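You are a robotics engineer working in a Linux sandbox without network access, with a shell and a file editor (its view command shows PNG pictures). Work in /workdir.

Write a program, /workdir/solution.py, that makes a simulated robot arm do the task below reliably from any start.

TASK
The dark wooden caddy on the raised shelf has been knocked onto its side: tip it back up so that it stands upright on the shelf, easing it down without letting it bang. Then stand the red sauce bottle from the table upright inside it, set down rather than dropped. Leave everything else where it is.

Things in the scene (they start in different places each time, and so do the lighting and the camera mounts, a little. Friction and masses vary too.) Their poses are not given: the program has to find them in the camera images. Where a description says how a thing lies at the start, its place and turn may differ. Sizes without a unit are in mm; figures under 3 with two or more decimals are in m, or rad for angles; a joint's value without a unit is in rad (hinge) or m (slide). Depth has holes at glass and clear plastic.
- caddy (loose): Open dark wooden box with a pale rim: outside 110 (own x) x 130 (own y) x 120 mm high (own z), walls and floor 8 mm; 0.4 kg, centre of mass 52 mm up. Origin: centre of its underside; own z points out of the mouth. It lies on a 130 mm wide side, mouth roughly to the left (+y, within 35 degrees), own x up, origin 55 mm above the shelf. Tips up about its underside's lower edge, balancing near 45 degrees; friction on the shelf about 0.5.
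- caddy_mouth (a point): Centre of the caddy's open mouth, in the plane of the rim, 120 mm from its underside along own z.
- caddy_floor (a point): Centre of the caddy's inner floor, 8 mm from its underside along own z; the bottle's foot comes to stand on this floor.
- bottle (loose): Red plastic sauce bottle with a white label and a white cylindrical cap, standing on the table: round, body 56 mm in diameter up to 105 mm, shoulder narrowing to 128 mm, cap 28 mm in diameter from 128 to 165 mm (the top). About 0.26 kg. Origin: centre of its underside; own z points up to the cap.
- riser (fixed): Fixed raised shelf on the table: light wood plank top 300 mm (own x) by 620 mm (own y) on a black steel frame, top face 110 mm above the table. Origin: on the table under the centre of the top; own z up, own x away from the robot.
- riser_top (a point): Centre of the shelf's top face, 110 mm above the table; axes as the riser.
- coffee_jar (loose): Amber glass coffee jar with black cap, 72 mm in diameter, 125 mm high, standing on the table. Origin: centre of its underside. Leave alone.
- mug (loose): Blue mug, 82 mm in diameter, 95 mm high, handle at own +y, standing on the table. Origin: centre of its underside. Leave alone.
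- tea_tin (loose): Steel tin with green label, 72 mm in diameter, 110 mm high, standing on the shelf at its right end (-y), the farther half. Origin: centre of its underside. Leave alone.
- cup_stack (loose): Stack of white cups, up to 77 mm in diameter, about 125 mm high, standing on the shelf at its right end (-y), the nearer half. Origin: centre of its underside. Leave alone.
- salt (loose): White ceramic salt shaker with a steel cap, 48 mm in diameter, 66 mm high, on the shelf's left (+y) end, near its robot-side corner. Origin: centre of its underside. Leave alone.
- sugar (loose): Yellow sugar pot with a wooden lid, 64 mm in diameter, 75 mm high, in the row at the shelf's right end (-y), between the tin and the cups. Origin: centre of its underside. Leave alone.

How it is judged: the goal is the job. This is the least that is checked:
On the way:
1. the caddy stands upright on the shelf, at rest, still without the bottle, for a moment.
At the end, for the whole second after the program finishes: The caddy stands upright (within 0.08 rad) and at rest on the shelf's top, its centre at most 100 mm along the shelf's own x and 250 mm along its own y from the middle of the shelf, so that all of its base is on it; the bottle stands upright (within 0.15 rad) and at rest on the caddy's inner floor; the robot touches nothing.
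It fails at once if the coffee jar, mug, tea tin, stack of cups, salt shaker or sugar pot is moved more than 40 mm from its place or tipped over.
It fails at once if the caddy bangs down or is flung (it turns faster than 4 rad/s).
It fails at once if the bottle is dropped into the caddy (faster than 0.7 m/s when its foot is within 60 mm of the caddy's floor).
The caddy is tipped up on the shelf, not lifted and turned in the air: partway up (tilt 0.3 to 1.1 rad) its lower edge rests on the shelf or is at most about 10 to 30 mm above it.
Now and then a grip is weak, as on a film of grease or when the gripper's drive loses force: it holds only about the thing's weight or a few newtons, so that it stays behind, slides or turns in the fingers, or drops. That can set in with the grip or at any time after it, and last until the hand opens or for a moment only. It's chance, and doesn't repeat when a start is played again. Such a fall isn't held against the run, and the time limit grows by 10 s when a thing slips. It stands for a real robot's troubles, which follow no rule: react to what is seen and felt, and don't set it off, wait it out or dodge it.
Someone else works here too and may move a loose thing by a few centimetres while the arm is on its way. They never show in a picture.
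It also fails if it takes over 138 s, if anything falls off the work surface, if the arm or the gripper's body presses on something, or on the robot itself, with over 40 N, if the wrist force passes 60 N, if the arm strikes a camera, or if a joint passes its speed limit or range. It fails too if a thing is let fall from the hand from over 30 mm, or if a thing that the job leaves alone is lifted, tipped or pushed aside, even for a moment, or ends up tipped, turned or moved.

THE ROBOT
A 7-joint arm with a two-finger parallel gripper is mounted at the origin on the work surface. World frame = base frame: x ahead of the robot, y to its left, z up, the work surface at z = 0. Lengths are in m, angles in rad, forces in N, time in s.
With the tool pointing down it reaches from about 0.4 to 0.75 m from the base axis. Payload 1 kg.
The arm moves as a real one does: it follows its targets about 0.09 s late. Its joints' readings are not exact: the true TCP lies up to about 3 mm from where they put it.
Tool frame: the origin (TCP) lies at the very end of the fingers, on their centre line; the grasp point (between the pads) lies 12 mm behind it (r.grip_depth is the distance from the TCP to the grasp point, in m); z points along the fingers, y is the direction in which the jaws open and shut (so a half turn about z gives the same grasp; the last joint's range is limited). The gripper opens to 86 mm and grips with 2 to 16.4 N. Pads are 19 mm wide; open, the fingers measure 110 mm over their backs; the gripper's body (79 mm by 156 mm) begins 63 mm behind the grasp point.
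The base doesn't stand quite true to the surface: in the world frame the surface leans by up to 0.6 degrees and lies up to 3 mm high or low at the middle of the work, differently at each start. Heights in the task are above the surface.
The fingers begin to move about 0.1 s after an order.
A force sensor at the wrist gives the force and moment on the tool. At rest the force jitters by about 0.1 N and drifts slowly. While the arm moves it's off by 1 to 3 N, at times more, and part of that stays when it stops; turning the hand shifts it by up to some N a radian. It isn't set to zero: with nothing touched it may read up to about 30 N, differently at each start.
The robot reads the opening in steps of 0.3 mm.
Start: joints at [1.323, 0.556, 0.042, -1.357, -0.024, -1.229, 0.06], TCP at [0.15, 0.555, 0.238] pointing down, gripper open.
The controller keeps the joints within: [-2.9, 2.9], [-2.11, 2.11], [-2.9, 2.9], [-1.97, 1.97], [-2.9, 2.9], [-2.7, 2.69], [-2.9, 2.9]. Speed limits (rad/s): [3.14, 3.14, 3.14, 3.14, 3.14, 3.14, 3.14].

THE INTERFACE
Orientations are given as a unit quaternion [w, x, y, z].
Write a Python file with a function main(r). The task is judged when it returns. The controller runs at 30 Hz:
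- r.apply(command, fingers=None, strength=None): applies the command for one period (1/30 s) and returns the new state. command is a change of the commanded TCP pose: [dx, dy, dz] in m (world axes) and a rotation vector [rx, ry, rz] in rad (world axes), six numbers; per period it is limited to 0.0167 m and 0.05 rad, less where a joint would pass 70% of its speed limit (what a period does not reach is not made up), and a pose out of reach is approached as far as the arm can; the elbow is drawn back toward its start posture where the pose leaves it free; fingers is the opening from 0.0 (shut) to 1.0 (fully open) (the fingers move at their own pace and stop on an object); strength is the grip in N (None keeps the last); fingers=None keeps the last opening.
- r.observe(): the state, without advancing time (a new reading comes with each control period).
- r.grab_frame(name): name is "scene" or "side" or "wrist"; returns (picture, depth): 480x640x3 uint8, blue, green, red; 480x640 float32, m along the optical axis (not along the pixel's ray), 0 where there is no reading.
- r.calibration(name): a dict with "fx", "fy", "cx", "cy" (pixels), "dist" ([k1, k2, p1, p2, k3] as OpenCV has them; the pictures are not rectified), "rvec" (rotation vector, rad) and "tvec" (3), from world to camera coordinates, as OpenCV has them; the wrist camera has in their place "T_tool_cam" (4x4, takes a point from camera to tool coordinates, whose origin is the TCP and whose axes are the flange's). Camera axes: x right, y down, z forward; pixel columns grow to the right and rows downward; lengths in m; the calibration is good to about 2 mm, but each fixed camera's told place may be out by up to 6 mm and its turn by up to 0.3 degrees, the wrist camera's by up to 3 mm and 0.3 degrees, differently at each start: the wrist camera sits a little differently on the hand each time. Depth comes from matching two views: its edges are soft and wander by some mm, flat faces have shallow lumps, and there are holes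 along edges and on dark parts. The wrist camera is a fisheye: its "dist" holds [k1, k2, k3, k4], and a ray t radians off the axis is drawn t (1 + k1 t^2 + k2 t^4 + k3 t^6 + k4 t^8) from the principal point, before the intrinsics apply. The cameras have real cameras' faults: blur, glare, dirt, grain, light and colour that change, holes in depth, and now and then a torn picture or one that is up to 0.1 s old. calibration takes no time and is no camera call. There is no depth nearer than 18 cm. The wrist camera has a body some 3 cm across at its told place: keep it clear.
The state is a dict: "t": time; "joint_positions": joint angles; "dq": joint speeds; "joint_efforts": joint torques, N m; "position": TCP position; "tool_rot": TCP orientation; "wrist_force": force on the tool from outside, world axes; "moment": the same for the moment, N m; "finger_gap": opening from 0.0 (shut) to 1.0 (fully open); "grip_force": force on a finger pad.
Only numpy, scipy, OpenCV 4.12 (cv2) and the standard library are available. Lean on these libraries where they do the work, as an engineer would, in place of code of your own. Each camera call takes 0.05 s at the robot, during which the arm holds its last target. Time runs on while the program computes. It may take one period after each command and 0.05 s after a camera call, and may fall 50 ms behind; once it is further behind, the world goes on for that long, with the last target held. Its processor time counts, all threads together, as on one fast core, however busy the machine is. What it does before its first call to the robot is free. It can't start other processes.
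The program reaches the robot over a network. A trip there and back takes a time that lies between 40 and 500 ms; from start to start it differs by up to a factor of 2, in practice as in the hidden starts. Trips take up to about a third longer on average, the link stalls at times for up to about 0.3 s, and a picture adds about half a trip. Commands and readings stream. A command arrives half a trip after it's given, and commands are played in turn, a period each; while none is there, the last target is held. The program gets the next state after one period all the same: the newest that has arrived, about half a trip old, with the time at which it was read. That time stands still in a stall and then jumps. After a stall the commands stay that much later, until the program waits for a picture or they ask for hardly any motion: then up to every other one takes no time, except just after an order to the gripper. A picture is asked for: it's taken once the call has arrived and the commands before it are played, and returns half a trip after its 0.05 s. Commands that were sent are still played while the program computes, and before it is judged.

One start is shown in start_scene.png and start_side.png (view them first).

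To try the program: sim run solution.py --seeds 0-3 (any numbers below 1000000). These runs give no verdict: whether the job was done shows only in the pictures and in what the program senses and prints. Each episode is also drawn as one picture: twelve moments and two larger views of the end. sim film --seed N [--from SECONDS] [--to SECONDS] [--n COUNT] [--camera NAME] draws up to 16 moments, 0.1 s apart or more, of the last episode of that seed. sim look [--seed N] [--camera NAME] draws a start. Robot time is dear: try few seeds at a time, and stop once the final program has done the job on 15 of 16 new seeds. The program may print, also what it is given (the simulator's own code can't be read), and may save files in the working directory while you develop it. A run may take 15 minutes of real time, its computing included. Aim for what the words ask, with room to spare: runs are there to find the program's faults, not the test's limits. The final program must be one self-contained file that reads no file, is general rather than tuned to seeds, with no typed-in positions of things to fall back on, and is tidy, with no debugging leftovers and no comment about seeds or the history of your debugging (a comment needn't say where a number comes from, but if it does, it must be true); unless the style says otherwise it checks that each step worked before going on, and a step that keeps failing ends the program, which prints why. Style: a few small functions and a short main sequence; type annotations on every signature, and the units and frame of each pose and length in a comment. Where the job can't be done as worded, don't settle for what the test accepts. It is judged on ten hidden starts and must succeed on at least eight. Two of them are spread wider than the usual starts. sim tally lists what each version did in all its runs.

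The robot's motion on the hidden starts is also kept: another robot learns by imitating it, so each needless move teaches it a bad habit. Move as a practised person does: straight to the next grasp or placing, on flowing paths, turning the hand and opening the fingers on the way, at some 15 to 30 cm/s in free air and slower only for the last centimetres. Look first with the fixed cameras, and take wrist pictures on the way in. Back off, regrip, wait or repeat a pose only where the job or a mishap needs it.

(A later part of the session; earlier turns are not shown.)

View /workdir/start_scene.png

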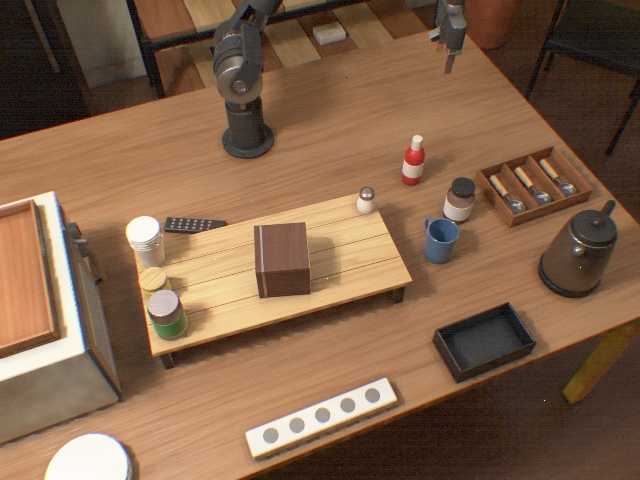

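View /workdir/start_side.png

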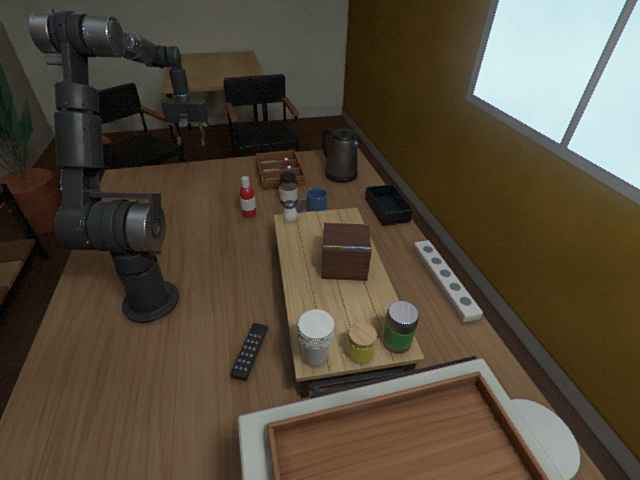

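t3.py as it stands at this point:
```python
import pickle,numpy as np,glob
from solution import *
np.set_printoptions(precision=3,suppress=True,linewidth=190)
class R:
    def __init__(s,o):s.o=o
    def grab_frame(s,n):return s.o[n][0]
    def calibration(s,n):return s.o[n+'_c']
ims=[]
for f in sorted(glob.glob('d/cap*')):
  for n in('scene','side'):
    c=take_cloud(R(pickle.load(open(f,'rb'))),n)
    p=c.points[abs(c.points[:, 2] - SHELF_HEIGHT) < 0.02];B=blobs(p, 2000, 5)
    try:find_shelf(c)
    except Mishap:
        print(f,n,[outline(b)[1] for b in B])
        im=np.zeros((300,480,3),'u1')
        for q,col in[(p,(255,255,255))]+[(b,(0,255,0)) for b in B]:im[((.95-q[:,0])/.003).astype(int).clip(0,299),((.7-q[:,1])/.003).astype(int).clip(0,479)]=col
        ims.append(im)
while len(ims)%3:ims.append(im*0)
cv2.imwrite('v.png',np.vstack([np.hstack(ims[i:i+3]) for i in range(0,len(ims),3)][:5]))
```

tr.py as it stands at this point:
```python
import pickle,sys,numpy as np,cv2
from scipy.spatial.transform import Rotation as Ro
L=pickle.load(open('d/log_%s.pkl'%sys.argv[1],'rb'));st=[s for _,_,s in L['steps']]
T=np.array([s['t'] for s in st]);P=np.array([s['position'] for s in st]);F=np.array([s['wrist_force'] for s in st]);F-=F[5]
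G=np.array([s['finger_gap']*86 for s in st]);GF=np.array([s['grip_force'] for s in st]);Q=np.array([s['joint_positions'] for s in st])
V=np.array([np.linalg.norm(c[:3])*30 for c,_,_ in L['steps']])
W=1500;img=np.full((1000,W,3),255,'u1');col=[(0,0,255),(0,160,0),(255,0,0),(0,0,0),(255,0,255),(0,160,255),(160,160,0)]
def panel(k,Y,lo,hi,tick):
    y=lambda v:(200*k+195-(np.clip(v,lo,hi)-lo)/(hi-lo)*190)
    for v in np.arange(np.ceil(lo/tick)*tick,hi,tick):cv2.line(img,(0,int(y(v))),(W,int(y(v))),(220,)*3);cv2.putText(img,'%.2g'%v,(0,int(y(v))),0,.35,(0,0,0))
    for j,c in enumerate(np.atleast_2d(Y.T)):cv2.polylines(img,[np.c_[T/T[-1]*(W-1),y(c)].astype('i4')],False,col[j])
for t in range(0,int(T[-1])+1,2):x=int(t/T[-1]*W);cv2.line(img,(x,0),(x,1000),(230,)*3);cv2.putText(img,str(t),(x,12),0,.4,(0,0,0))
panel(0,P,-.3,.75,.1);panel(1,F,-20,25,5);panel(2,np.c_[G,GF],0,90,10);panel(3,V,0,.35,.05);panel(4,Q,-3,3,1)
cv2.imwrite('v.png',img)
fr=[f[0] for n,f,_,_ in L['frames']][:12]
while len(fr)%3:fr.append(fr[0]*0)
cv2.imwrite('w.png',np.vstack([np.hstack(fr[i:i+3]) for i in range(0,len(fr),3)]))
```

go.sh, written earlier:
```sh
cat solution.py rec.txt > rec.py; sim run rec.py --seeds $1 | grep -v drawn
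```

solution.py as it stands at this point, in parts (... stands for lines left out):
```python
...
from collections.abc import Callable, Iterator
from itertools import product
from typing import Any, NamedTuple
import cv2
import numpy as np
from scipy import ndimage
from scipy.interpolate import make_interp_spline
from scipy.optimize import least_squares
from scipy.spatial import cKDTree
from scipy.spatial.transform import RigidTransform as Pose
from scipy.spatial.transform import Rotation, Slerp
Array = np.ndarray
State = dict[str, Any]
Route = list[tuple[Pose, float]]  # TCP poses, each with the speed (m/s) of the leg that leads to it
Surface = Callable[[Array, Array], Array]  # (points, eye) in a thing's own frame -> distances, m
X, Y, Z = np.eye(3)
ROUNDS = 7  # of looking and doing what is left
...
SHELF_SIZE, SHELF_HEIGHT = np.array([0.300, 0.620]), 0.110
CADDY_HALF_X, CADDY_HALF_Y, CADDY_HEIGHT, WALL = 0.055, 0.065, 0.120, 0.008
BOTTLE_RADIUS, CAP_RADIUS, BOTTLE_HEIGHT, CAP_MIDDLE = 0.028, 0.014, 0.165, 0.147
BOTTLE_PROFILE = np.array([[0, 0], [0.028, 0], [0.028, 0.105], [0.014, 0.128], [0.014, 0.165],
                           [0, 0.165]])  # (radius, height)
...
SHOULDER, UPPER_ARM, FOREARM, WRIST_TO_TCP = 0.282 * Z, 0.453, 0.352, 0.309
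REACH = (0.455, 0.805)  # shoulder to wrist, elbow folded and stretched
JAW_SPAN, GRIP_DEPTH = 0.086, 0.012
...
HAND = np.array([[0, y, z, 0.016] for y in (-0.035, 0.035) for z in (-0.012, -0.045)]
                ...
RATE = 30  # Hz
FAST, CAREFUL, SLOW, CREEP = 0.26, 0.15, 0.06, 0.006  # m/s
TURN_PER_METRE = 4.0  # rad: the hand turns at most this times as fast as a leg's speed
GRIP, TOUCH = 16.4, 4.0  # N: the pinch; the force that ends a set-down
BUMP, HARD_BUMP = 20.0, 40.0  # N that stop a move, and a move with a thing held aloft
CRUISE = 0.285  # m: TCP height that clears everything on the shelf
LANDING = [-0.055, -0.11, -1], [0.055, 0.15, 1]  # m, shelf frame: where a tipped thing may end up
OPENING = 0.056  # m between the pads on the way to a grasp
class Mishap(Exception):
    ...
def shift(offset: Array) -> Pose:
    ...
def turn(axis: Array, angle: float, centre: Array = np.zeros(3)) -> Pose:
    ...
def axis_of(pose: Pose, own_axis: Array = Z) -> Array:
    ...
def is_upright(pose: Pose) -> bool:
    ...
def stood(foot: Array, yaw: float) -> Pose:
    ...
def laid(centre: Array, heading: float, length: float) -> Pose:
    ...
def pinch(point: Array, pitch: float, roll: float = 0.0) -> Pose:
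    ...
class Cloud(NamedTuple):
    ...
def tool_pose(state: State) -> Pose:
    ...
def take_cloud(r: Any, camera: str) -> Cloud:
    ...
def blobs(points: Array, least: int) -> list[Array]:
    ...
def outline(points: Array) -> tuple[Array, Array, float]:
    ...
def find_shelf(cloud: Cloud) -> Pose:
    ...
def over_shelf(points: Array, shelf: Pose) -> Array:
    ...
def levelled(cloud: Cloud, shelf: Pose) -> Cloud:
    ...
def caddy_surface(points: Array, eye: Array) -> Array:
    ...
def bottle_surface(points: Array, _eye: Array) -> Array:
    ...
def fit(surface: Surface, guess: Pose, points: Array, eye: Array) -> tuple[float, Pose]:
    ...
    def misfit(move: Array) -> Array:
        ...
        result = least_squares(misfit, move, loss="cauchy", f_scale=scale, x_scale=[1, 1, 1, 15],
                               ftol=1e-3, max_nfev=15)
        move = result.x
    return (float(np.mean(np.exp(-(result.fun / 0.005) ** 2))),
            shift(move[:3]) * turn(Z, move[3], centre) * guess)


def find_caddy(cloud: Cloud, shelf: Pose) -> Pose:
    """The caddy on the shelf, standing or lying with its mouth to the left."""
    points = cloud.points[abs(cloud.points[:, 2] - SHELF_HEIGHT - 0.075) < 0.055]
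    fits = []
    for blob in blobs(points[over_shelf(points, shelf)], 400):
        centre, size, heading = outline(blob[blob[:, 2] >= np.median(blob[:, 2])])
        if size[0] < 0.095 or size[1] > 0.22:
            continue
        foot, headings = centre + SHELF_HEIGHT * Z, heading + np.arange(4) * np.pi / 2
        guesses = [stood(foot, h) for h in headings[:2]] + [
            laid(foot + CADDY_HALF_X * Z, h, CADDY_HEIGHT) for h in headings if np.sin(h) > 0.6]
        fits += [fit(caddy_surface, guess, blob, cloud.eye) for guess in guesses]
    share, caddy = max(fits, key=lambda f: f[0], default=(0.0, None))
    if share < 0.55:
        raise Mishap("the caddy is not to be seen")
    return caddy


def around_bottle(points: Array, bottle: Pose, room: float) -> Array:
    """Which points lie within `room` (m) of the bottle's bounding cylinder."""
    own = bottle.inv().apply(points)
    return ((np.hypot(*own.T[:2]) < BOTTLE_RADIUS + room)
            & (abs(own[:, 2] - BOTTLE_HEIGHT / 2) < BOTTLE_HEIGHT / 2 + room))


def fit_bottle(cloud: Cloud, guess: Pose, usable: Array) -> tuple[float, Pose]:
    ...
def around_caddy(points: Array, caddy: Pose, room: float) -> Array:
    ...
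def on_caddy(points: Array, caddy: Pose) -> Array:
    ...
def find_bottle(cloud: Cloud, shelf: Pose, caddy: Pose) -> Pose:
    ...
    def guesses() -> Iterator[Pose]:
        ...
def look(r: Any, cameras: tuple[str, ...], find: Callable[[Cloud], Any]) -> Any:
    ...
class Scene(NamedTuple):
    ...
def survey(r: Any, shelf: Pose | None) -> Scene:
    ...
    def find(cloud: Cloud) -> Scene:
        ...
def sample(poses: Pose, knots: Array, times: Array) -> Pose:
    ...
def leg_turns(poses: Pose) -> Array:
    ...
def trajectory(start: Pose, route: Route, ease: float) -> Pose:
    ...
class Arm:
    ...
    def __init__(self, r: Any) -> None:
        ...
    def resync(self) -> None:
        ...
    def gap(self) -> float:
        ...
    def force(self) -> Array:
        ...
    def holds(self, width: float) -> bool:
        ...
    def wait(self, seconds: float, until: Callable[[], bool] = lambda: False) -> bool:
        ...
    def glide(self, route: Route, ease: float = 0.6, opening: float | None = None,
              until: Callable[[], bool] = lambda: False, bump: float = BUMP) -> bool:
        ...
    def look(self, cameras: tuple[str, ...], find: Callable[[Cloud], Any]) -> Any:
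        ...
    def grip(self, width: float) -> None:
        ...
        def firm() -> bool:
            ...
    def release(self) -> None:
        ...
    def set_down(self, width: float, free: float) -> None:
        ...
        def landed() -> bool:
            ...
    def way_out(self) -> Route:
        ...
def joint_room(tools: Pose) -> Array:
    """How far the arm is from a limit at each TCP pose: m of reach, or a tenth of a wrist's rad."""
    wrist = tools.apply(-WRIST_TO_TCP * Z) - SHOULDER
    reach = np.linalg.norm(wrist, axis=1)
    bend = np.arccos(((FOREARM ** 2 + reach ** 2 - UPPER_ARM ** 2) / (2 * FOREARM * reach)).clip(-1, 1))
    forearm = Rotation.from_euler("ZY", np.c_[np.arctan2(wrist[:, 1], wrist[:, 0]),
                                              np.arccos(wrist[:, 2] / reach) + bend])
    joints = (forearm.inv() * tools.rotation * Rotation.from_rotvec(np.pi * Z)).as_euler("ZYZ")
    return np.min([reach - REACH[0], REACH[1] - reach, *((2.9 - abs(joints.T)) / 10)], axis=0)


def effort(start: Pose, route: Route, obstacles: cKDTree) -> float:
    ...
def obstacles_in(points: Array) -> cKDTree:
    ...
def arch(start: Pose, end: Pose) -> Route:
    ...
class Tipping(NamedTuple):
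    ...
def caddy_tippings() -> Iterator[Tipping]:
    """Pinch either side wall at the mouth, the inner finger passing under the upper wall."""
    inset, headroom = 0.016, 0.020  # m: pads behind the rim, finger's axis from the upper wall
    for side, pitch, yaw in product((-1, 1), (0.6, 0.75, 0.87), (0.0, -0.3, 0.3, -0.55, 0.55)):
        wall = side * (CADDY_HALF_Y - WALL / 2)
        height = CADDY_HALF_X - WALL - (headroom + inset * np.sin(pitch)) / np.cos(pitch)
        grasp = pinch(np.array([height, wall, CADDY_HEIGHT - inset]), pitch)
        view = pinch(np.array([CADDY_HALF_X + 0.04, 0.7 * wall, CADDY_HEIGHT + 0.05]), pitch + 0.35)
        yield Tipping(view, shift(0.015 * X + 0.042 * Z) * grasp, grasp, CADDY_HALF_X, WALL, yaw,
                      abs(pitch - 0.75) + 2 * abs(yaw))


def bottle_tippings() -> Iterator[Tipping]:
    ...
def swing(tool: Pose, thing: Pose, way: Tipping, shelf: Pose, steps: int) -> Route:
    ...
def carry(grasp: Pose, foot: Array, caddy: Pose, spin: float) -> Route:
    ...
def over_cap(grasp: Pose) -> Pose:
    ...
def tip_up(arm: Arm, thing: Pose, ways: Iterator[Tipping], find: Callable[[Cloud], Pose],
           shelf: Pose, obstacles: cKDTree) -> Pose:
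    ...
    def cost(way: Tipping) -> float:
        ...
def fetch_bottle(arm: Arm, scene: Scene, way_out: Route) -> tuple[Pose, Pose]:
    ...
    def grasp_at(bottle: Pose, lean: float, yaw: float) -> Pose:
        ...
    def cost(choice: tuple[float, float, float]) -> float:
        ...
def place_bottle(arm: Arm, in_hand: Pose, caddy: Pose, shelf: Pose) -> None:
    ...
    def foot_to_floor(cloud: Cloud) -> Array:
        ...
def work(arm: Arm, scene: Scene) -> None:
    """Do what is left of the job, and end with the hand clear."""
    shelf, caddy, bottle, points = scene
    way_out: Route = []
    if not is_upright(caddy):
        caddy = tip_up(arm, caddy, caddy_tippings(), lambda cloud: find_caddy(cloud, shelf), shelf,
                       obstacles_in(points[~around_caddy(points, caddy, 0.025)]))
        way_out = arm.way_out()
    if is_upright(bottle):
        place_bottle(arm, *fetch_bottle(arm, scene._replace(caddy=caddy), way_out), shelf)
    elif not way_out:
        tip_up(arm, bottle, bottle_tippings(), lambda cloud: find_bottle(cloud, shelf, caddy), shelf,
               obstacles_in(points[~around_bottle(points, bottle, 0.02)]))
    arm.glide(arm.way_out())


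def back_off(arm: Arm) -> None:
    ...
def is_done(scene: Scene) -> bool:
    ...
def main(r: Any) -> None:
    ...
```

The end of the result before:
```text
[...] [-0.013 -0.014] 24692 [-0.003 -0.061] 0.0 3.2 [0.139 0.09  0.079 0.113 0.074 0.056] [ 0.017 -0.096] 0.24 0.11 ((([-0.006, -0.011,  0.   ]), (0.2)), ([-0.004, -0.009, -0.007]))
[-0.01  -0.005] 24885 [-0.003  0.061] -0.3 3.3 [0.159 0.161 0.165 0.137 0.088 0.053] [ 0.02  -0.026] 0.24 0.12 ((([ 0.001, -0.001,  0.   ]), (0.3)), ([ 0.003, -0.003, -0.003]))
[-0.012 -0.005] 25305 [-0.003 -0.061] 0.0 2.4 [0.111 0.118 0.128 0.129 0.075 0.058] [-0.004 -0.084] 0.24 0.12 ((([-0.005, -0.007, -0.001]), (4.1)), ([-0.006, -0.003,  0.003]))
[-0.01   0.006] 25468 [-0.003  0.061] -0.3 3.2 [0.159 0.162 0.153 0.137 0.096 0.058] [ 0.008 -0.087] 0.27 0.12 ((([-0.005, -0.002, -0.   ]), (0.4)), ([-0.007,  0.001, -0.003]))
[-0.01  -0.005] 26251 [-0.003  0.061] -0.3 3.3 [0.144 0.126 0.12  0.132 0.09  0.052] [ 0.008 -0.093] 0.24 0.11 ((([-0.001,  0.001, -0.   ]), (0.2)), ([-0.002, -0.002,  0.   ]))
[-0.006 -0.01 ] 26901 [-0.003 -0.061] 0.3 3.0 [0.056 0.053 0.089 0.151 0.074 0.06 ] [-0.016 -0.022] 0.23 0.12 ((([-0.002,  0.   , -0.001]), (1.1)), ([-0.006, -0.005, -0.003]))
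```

```bash
cd /workdir; sed -i 's/abs(pitch - 0.75) + 2 \* abs(yaw)/abs(pitch - 0.75) + 5 * abs(yaw)/; s|abs(joints.T)) / 10)|abs(joints.T)) / 8)|; s/or a tenth of a wrist/or an eighth of a wrist/' solution.py; sh go.sh 2,13,18,20,22,5 || sh go.sh 1-4
```

```text
seed 2: ran (41.49 s, 3.59 s of it while the program computed)
  peaks (forces smoothed over 0.04 s; joint_speed as a share of its limit): {'wrist_N': 2.77, 'joint_speed': 0.7}
  printed:
    log 22210
    way [-0.0122 -0.061   0.0963] 0.0 5.414351415242939
    wrist camera: the caddy is not to be seen
    5.8 s: the caddy is not to be seen
    scene camera: the bottle is not to be seen
    way [-0.0122 -0.061   0.0963] 0.0 8.301724191440758
    wrist camera: the caddy is not to be seen
    11.3 s: the caddy is not to be seen
    scene camera: the bottle is not to be seen
    way [-0.0122 -0.061   0.0963] 0.0 8.562047757090587
    wrist camera: the caddy is not to be seen
    16.6 s: the caddy is not to be seen
    scene camera: the bottle is not to be seen
    way [-0.0122 -0.061   0.0963] 0.0 8.825829907733898
    wrist camera: the caddy is not to be seen
    22.1 s: the caddy is not to be seen
    scene camera: the bottle is not to be seen
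    way [-0.0122 -0.061   0.0963] 0.0 9.029494863588797
    wrist camera: the caddy is not to be seen
    27.6 s: the caddy is not to be seen
    scene camera: the bottle is not to be seen
    way [-0.0122 -0.061   0.0963] 0.0 8.884378754992774
    wrist camera: the caddy is not to be seen
    33.1 s: the caddy is not to be seen
    scene camera: the bottle is not to be seen
    way [-0.0122 -0.061   0.0963] 0.0 8.86377539946625
    wrist camera: the caddy is not to be seen
    38.7 s: the caddy is not to be seen
    giving up: the job is not seen to be done after 7 rounds
seed 13: ran (37.16 s, 1.48 s of it while the program computed)
  peaks (forces smoothed over 0.04 s; joint_speed as a share of its limit): {'wrist_N': 29.89, 'joint_speed': 0.65}; upsets: ['bottle was moved 32 mm at 21.4 s']
  printed:
    log 22655
    way [-0.0122 -0.061   0.0963] 0.0 4.199564687137902
    wrist camera: the caddy is not to be seen
    5.5 s: the caddy is not to be seen
    way [-0.0122 -0.061   0.0963] 0.0 7.185046135565368
    seen [ 0.5923 -0.071   0.165 ] [ 0.5999 -0.0635  0.1654] [0.5586 0.8294 0.    ] [ 0.5311  0.8473 -0.    ]
    bottle way -0.3 0.0 -0.7 4.109119770299468
    seen [ 0.5707 -0.1101  0.1104] [ 0.5738 -0.118   0.1086] [0.6217 0.3361 0.0037] [0.6014 0.3123 0.0018]
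    held 0.7927019265124651 [ 0.5708 -0.1208  0.2638] [ 0.5738 -0.118   0.2636] [ 0.5732 -0.1168  0.1121]
    done: the bottle stands in the upright caddy
seed 18: ran (51.54 s, 3.0 s of it while the program computed)
  peaks (forces smoothed over 0.04 s; joint_speed as a share of its limit): {'wrist_N': 13.55, 'joint_speed': 0.4}; upsets: ['bottle was moved 35 mm at 17.3 s']
  printed:
    log 22349
    way [-0.0034 -0.061   0.0952] 0.0 2.418487723864362
    wrist camera: the caddy is not to be seen
    seen [ 0.5059 -0.1239  0.1659] [ 0.4978 -0.1307  0.1676] [0.1017 0.9948 0.    ] [0.1058 0.9944 0.    ]
    bottle way 0.3 4.71238898038469 0.0 1.5152833977189202
    seen [ 0.492  -0.1854  0.1126] [ 0.5007 -0.1744  0.1078] [0.6585 0.2484 0.0052] [0.6793 0.2612 0.005 ]
    held 0.8598428214084687 [ 0.5003 -0.1682  0.2651] [ 0.5007 -0.1744  0.2628] [ 0.4945 -0.1759  0.1107]
    way [-0.0034  0.061   0.0952] 0.0 2.705077092351514
    seen [ 0.4932 -0.2301  0.1698] [ 0.493  -0.1805  0.112 ] [ 0.1364  0.9906 -0.    ] [0. 0. 1.]
    32.5 s: the thing does not lie as it did
    way [-0.0034  0.061   0.0952] 0.0 1.93707581745362
    seen [ 0.4937 -0.2349  0.171 ] [ 0.4922 -0.1812  0.1118] [0.1204 0.9927 0.    ] [0. 0. 1.]
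    36.4 s: the thing does not lie as it did
    way [-0.0034  0.061   0.0952] 0.0 1.9250593691932538
    seen [ 0.4943 -0.2334  0.1704] [ 0.4921 -0.1815  0.112 ] [ 0.1159  0.9933 -0.    ] [0. 0. 1.]
    40.3 s: the thing does not lie as it did
    way [-0.0034  0.061   0.0952] 0.0 1.9312780283614568
    seen [ 0.4932 -0.2346  0.1712] [ 0.4916 -0.1822  0.1118] [0.1262 0.992  0.    ] [0. 0. 1.]
    44.1 s: the thing does not lie as it did
    way [-0.0034  0.061   0.0952] 0.0 1.926251987592143
    seen [ 0.4921 -0.2384  0.1707] [ 0.4919 -0.1817  0.1119] [0.1319 0.9913 0.    ] [0. 0. 1.]
    47.9 s: the thing does not lie as it did
    done: the bottle stands in the upright caddy
seed 20: ran (30.81 s, 1.11 s of it while the program computed)
  peaks (forces smoothed over 0.04 s; joint_speed as a share of its limit): {'wrist_N': 13.27, 'joint_speed': 0.31}; upsets: ['bottle was moved 26 mm at 15.4 s']
  printed:
    log 26251
    way [-0.0034  0.061   0.0952] -0.3 4.186547142229086
    seen [ 0.5696 -0.1157  0.1643] [ 0.5659 -0.1107  0.1667] [-0.3107  0.9505  0.    ] [-0.3075  0.9515 -0.    ]
    bottle way 0.0 4.1887902047863905 0.0 1.2858215139559586
    seen [ 0.5666 -0.1657  0.1117] [ 0.5685 -0.1658  0.112 ] [ 0.5735  0.3137 -0.0038] [0.5481 0.3353 0.0011]
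    held 0.8645410930974607 [ 0.5688 -0.1679  0.266 ] [ 0.5685 -0.1658  0.267 ] [ 0.5687 -0.1673  0.1098]
    done: the bottle stands in the upright caddy
seed 22: ran (37.81 s, 1.79 s of it while the program computed)
  peaks (forces smoothed over 0.04 s; joint_speed as a share of its limit): {'wrist_N': 12.88, 'joint_speed': 0.27}
  printed:
    log 21122
    way [-0.0034  0.061   0.0952] -0.3 4.3282303262589705
    seen [ 0.6416 -0.0506  0.1645] [ 0.6491 -0.0554  0.1623] [-0.2106  0.9776  0.    ] [-0.2065  0.9784  0.    ]
    bottle way 0.3 4.71238898038469 -0.7 5.438189633214323
    seen [ 0.6441 -0.1101  0.1073] [ 0.6378 -0.105   0.1088] [0.5573 0.3392 0.0018] [ 0.5615  0.3379 -0.0033]
    held 0.8480187274547474 [ 0.6332 -0.1101  0.2692] [ 0.6378 -0.105   0.2638] [ 0.6389 -0.1142  0.1083]
    way [-0.0034 -0.061   0.0952] 0.0 2.8974787829229878
    seen [ 0.6332 -0.1593  0.1727] [ 0.6423 -0.1085  0.1059] [0.0848 0.9964 0.    ] [0. 0. 1.]
    31.1 s: the thing does not lie as it did
    way [-0.0034 -0.061   0.0952] 0.0 1.9297159185033363
    seen [ 0.6334 -0.1592  0.1721] [ 0.6429 -0.1095  0.1065] [ 0.0919  0.9958 -0.    ] [0. 0. 1.]
    34.7 s: the thing does not lie as it did
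    done: the bottle stands in the upright caddy
seed 5: ran (30.02 s, 1.22 s of it while the program computed)
  peaks (forces smoothed over 0.04 s; joint_speed as a share of its limit): {'wrist_N': 13.58, 'joint_speed': 0.3}
  printed:
    log 22510
    way [-0.0034  0.061   0.0952] 0.0 2.462239770711291
    seen [ 0.4675 -0.1628  0.1663] [ 0.4738 -0.1538  0.1594] [0.5096 0.8604 0.    ] [0.4914 0.8709 0.    ]
    bottle way 0.0 4.1887902047863905 0.0 2.1621078035932375
    seen [ 0.4467 -0.2017  0.1044] [ 0.4428 -0.208   0.1094] [0.6091 0.2928 0.005 ] [0.614  0.3022 0.0005]
    held 0.8644223715331923 [ 0.4379 -0.2137  0.2728] [ 0.4428 -0.208   0.2644] [ 0.4442 -0.2047  0.11  ]
    done: the bottle stands in the upright caddy
6 run
```

```bash
cd /workdir; cat > lg.py <<'E'
import pickle,numpy as np,glob
import solution as S
from solution import *
np.set_printoptions(precision=4,suppress=True,linewidth=190)
class W:
    def __init__(s,L,i):s.L=L;s.f=L['frames'][i]
    def grab_frame(s,n):return s.f[1]
    def calibration(s,n):return s.L['cal'][n]
    def observe(s):return s.f[2]
def load(k):return pickle.load(open('d/log_%s.pkl'%k,'rb'))
def cl(L,i):return take_cloud(W(L,i),L['frames'][i][0])
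def top(c,ctr,zr=(.1,.3)):
    im=np.zeros((480,640,3),'u1');p=c.points[np.argsort(c.points[:,2])];p=p[p[:,2]<zr[1]]
    i=(240-(p[:,0]-ctr[0])*1200).astype(int);j=(320-(p[:,1]-ctr[1])*1200).astype(int);m=(i>=0)&(i<479)&(j>=0)&(j<639)
    col=cv2.applyColorMap(np.clip((p[m,2]-zr[0])/(zr[1]-zr[0])*255,0,255).astype('u1')[:,None],cv2.COLORMAP_TURBO)[:,0]
    for a in(0,1):
        for b in(0,1):im[i[m]+a,j[m]+b]=col
    return im
E
cat > t3.py <<'E'
from lg import *
F=S.fit
def fit(*a):
    x=F(*a);print('  ',a[1].translation,is_upright(a[1]),len(a[2]),round(x[0],2),x[1].translation);return x
rows=[]
for k,i in((22210,1),(22655,1),(22349,1),(22349,6)):
    L=load(k);sh=find_shelf(cl(L,0));c=cl(L,i);print(k,L['frames'][i][0],L['frames'][i][2]['position']);S.fit=fit
    try:find_caddy(c,sh)
    except Mishap:pass
    d=L['frames'][i][1][1];dc=cv2.applyColorMap(np.clip((d-.15)/(.3 if i==1 else 2)*255,0,255).astype('u1'),cv2.COLORMAP_TURBO);dc[d==0]=0
    rows.append(np.hstack([L['frames'][i][1][0],dc,top(c,sh.translation)]))
cv2.imwrite('v.png',np.vstack(rows))
E
python3 t3.py
```

View /workdir/v.png

```text
22210 wrist [0.677  0.0437 0.2514]
22655 wrist [0.6532 0.0953 0.2591]
22349 wrist [0.4812 0.044  0.2504]
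22349 scene [ 0.4946 -0.1884  0.3142]
   [ 0.4951 -0.1769  0.11  ] True 2235 0.66 [ 0.5003 -0.178   0.1075]
   [ 0.4951 -0.1769  0.11  ] True 2235 0.5 [ 0.51   -0.18    0.1066]
   [ 0.489  -0.2366  0.165 ] False 2235 0.68 [ 0.4925 -0.2338  0.172 ]
```

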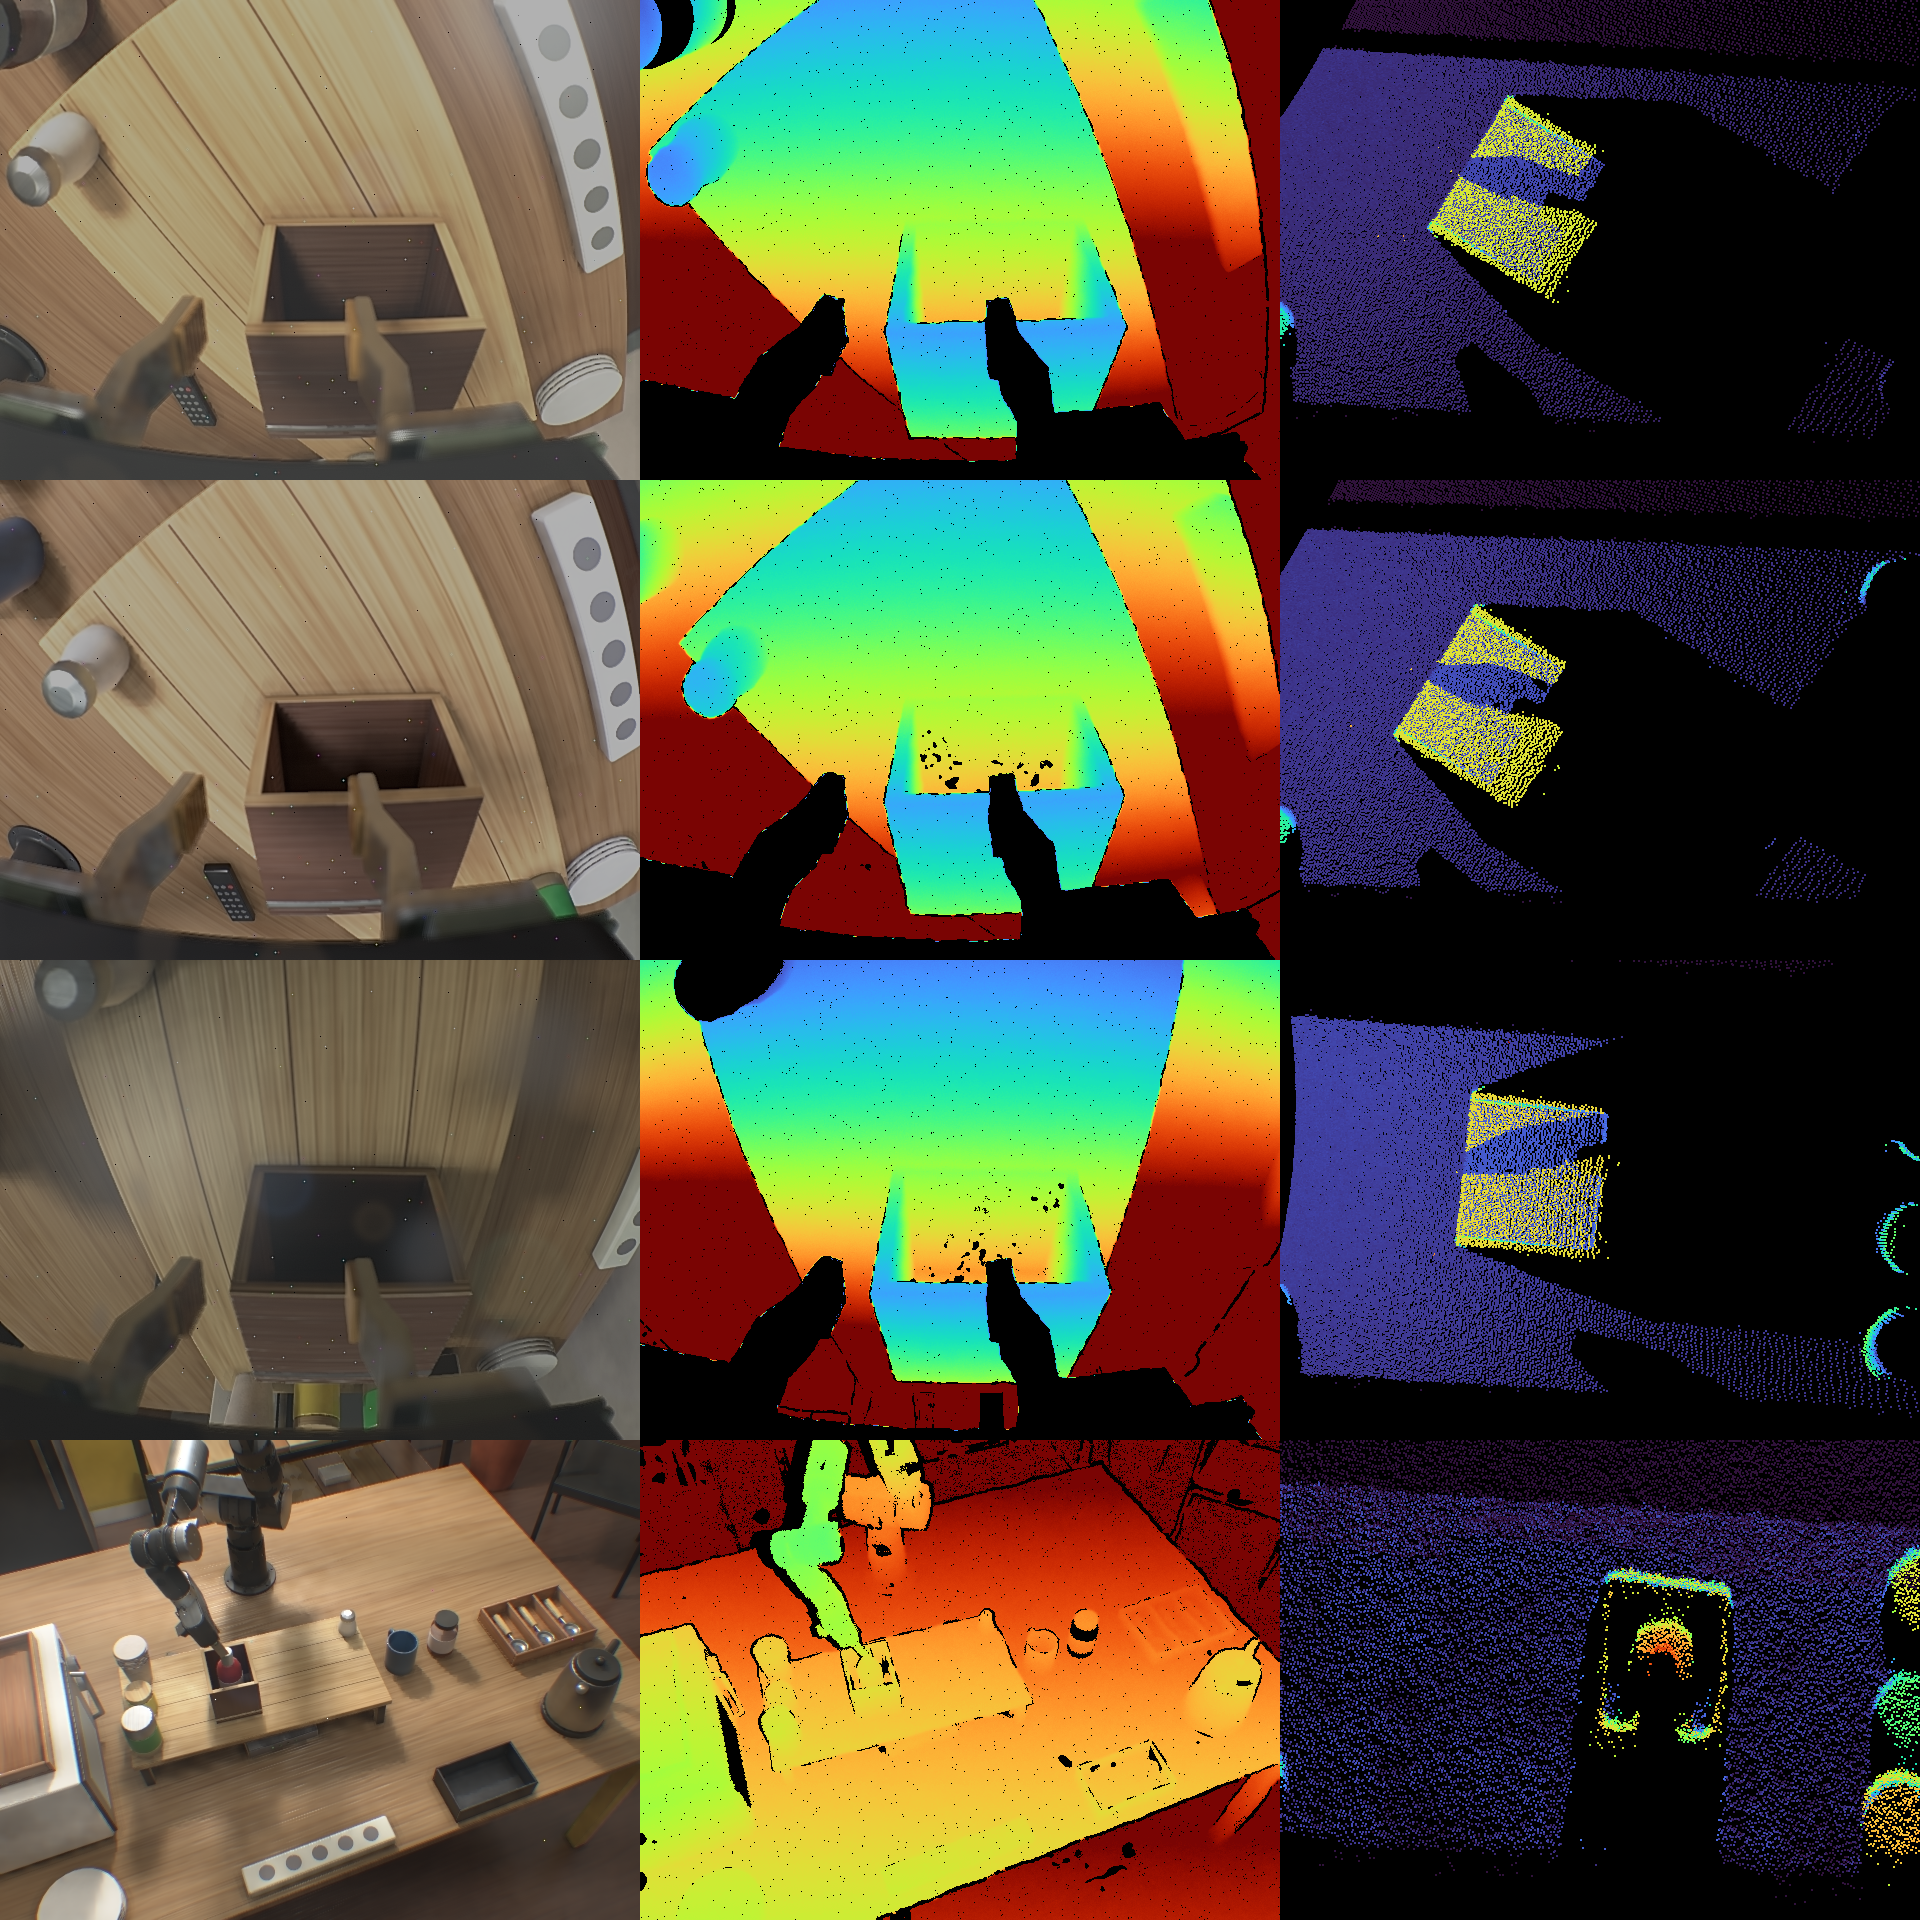

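```bash
cd /workdir; python3 - <<'E'
s=open('solution.py').read()
def rep(a,b):
    global s
    assert s.count(a)==1,a
    s=s.replace(a,b)
a=s.index('def find_caddy');b=s.index('def around_bottle')
s=s[:a]+'''def best_caddy(fits: list[tuple[float, Pose]], least_share: float) -> Pose:
    share, caddy = max(fits, key=lambda found: found[0], default=(0.0, None))
    if share < least_share:
        raise Mishap("the caddy is not to be seen")
    return caddy


def at_caddy_height(cloud: Cloud) -> Array:
    return cloud.points[abs(cloud.points[:, 2] - SHELF_HEIGHT - 0.075) < 0.055]


def lying_guesses(points: Array) -> list[Pose]:
    """The caddy lying within the points' outline, its mouth to the left."""
    centre, _, heading = outline(points[points[:, 2] >= np.median(points[:, 2])])
    return [laid(centre + (SHELF_HEIGHT + CADDY_HALF_X) * Z, h, CADDY_HEIGHT)
            for h in heading + np.arange(4) * np.pi / 2 if np.sin(h) > 0.6]


def is_closed_on_top(points: Array, lying: Pose) -> bool:
    """Whether points fill most of the middle of a lying caddy's upper face."""
    own = lying.inv().apply(points) - [CADDY_HALF_X, 0, CADDY_HEIGHT / 2]
    middle = own[np.all(abs(own) < [0.007, 0.04, 0.04], axis=1)]
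    return len(np.unique(middle[:, 1:] // 0.01, axis=0)) > 0.6 * 8 * 8


def find_caddy(cloud: Cloud, shelf: Pose) -> Pose:
    """The caddy on the shelf, standing or lying, in a fixed camera's cloud."""
    points, fits = at_caddy_height(cloud), []
    for blob in blobs(points[over_shelf(points, shelf)], 400):
        centre, size, heading = outline(blob)
        if size[0] > 0.095 and size[1] < 0.20:
            guesses = [guess for guess in lying_guesses(blob) if is_closed_on_top(blob, guess)] or [
                stood(centre + SHELF_HEIGHT * Z, heading + yaw) for yaw in (0, np.pi / 2)]
            fits += [fit(caddy_surface, guess, blob, cloud.eye) for guess in guesses]
    return best_caddy(fits, 0.55)


def refind_lying_caddy(cloud: Cloud, expected: Pose) -> Pose:
    """The lying caddy in a wrist picture, in which the fingers hide part of it."""
    points = at_caddy_height(cloud)
    points = points[around_caddy(points, expected, 0.06)]
    guesses = [expected, *lying_guesses(points)] if len(points) > 400 else []
    return best_caddy([fit(caddy_surface, guess, points, cloud.eye) for guess in guesses], 0.75)


'''+s[b:]
rep('lambda cloud: find_caddy(cloud, shelf), shelf,\n','lambda cloud: refind_lying_caddy(cloud, scene.caddy), shelf,\n')
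open('solution.py','w').write(s)
E
cat > t3.py <<'E'
from lg import *
import sys
B=S.best_caddy
def bc(f,l):
    print([round(x[0],2) for x in f],end=' ');return B(f,l)
S.best_caddy=bc
for f in sorted(glob.glob('d/log_*')):
    L=pickle.load(open(f,'rb'));c=cl(L,0);sh=find_shelf(c);print(f);cd=find_caddy(levelled(c,sh),sh);print(cd.translation)
    for i in range(1,min(9,len(L['frames']))):
        n=L['frames'][i][0];c=cl(L,i)
        try:
            if n=='wrist':
                if i>1:continue
                x=refind_lying_caddy(c,cd);print(n,x.translation)
                for d in([.04,0,0],[-.04,0,0],[0,.04,0],[0,-.04,0],[.03,.03,0]):print('    ',refind_lying_caddy(c,shift(np.array(d))*turn(Z,.2,cd.translation)*cd).translation-x.translation)
            else:x=find_caddy(levelled(c,sh),sh);print(n,is_upright(x),x.translation)
        except Mishap as m:print(n,m)
E
python3 t3.py; python3 tr.py 22655
```

View /workdir/v.png

```text
d/log_21122.pkl
[0.82] [ 0.6416 -0.0506  0.1645]
[0.99, 0.99] wrist [ 0.6491 -0.0553  0.1623]
[0.99, 0.99]      [-0. -0.  0.]
[0.95, 0.99]      [ 0.0001 -0.      0.    ]
[0.99, 0.99]      [-0. -0.  0.]
[0.92, 0.99]      [ 0.0001 -0.      0.    ]
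[0.99, 0.99]      [-0. -0.  0.]
[0.84, 0.48] scene True [ 0.6378 -0.105   0.1088]
[0.87, 0.61] side True [ 0.6389 -0.1142  0.1083]
[0.67, 0.53] scene True [ 0.6379 -0.1043  0.1095]
[0.68, 0.48] scene True [ 0.6385 -0.1043  0.1085]
d/log_22210.pkl
[0.81] [ 0.6236 -0.1186  0.1672]
[0.99, 0.99] wrist [ 0.6261 -0.1214  0.1619]
[0.99, 0.99]      [-0.  0. -0.]
[0.98, 0.98]      [-0.0001 -0.      0.    ]
[0.99, 0.99]      [-0.  0. -0.]
[0.98, 0.98]      [0. 0. 0.]
[0.99, 0.99]      [-0.  0. -0.]
[0.79] scene False [ 0.6224 -0.1187  0.1664]
[0.88] side False [ 0.626  -0.1173  0.1658]
[0.8] scene False [ 0.6239 -0.1202  0.1662]
[0.87] side False [ 0.6253 -0.1166  0.166 ]
d/log_22349.pkl
[0.81] [ 0.5059 -0.1239  0.1659]
[0.98, 0.98] wrist [ 0.498  -0.1312  0.1673]
[0.98, 0.98]      [0. 0. 0.]
[0.98, 0.98]      [0. 0. 0.]
[0.98, 0.98]      [0. 0. 0.]
[0.98, 0.98]      [0. 0. 0.]
[0.98, 0.98]      [0. 0. 0.]
[0.83, 0.36] scene True [ 0.5007 -0.1744  0.1078]
[0.87, 0.57] side True [ 0.4946 -0.1759  0.1108]
[0.67, 0.51] scene True [ 0.5003 -0.1779  0.107 ]
[0.65, 0.53] scene True [ 0.5012 -0.1717  0.1059]
d/log_22510.pkl
[0.8] [ 0.4675 -0.1628  0.1663]
[0.98, 0.98] wrist [ 0.4734 -0.1531  0.1594]
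[0.98, 0.98]      [ 0. -0. -0.]
[0.98, 0.98]      [-0.      0.0001  0.    ]
[0.98, 0.98]      [ 0. -0. -0.]
[0.98, 0.98]      [ 0. -0. -0.]
[0.98, 0.98]      [ 0. -0. -0.]
[0.8, 0.42] scene True [ 0.4428 -0.208   0.1094]
[0.9, 0.61] side True [ 0.4442 -0.2047  0.11  ]
[0.68, 0.49] scene True [ 0.4434 -0.2083  0.1093]
d/log_22655.pkl
[0.82] [ 0.594  -0.0698  0.1658]
[0.98, 0.98] wrist [ 0.5996 -0.0656  0.1642]
[0.98, 0.98]      [0. 0. 0.]
[0.99, 0.99]      [ 0.0001  0.     -0.    ]
[0.9, 0.9]      [ 0.0002 -0.      0.0001]
[0.99, 0.99]      [ 0.0002 -0.     -0.    ]
[0.98, 0.98]      [0. 0. 0.]
[0.82] scene False [ 0.5923 -0.071   0.165 ]
[0.8, 0.51] scene True [ 0.5738 -0.118   0.1086]
[0.86, 0.66] side True [ 0.5732 -0.1168  0.1121]
[0.69, 0.52] scene True [ 0.5745 -0.1179  0.1089]
d/log_22991.pkl
[0.8] [ 0.4704 -0.0275  0.1656]
[0.99, 0.99] wrist [ 0.4764 -0.0295  0.1685]
[0.99, 0.99]      [-0.  0. -0.]
[0.99, 0.99]      [-0.0001 -0.     -0.    ]
[0.99, 0.99]      [-0.  0. -0.]
[0.99, 0.99]      [-0.  0. -0.]
[0.99, 0.99]      [-0.  0. -0.]
[0.81, 0.41] scene True [ 0.4738 -0.082   0.1076]
[0.87, 0.59] side True [ 0.4785 -0.0867  0.1098]
[0.71, 0.53] scene True [ 0.4736 -0.0824  0.1066]
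[0.89, 0.77] side True [ 0.4784 -0.0867  0.1092]
d/log_26251.pkl
[0.83] [ 0.5696 -0.1157  0.1643]
[0.98, 0.98] wrist [ 0.5659 -0.1107  0.1667]
[0.98, 0.98]      [ 0.  0. -0.]
[0.99, 0.99]      [-0. -0. -0.]
[0.98, 0.98]      [ 0.  0. -0.]
[0.98, 0.98]      [ 0.  0. -0.]
[0.98, 0.98]      [ 0.  0. -0.]
[0.82, 0.5] scene True [ 0.5685 -0.1658  0.112 ]
[0.89, 0.6] side True [ 0.5687 -0.1673  0.1098]
[0.68, 0.49] scene True [ 0.5682 -0.1658  0.1104]
```

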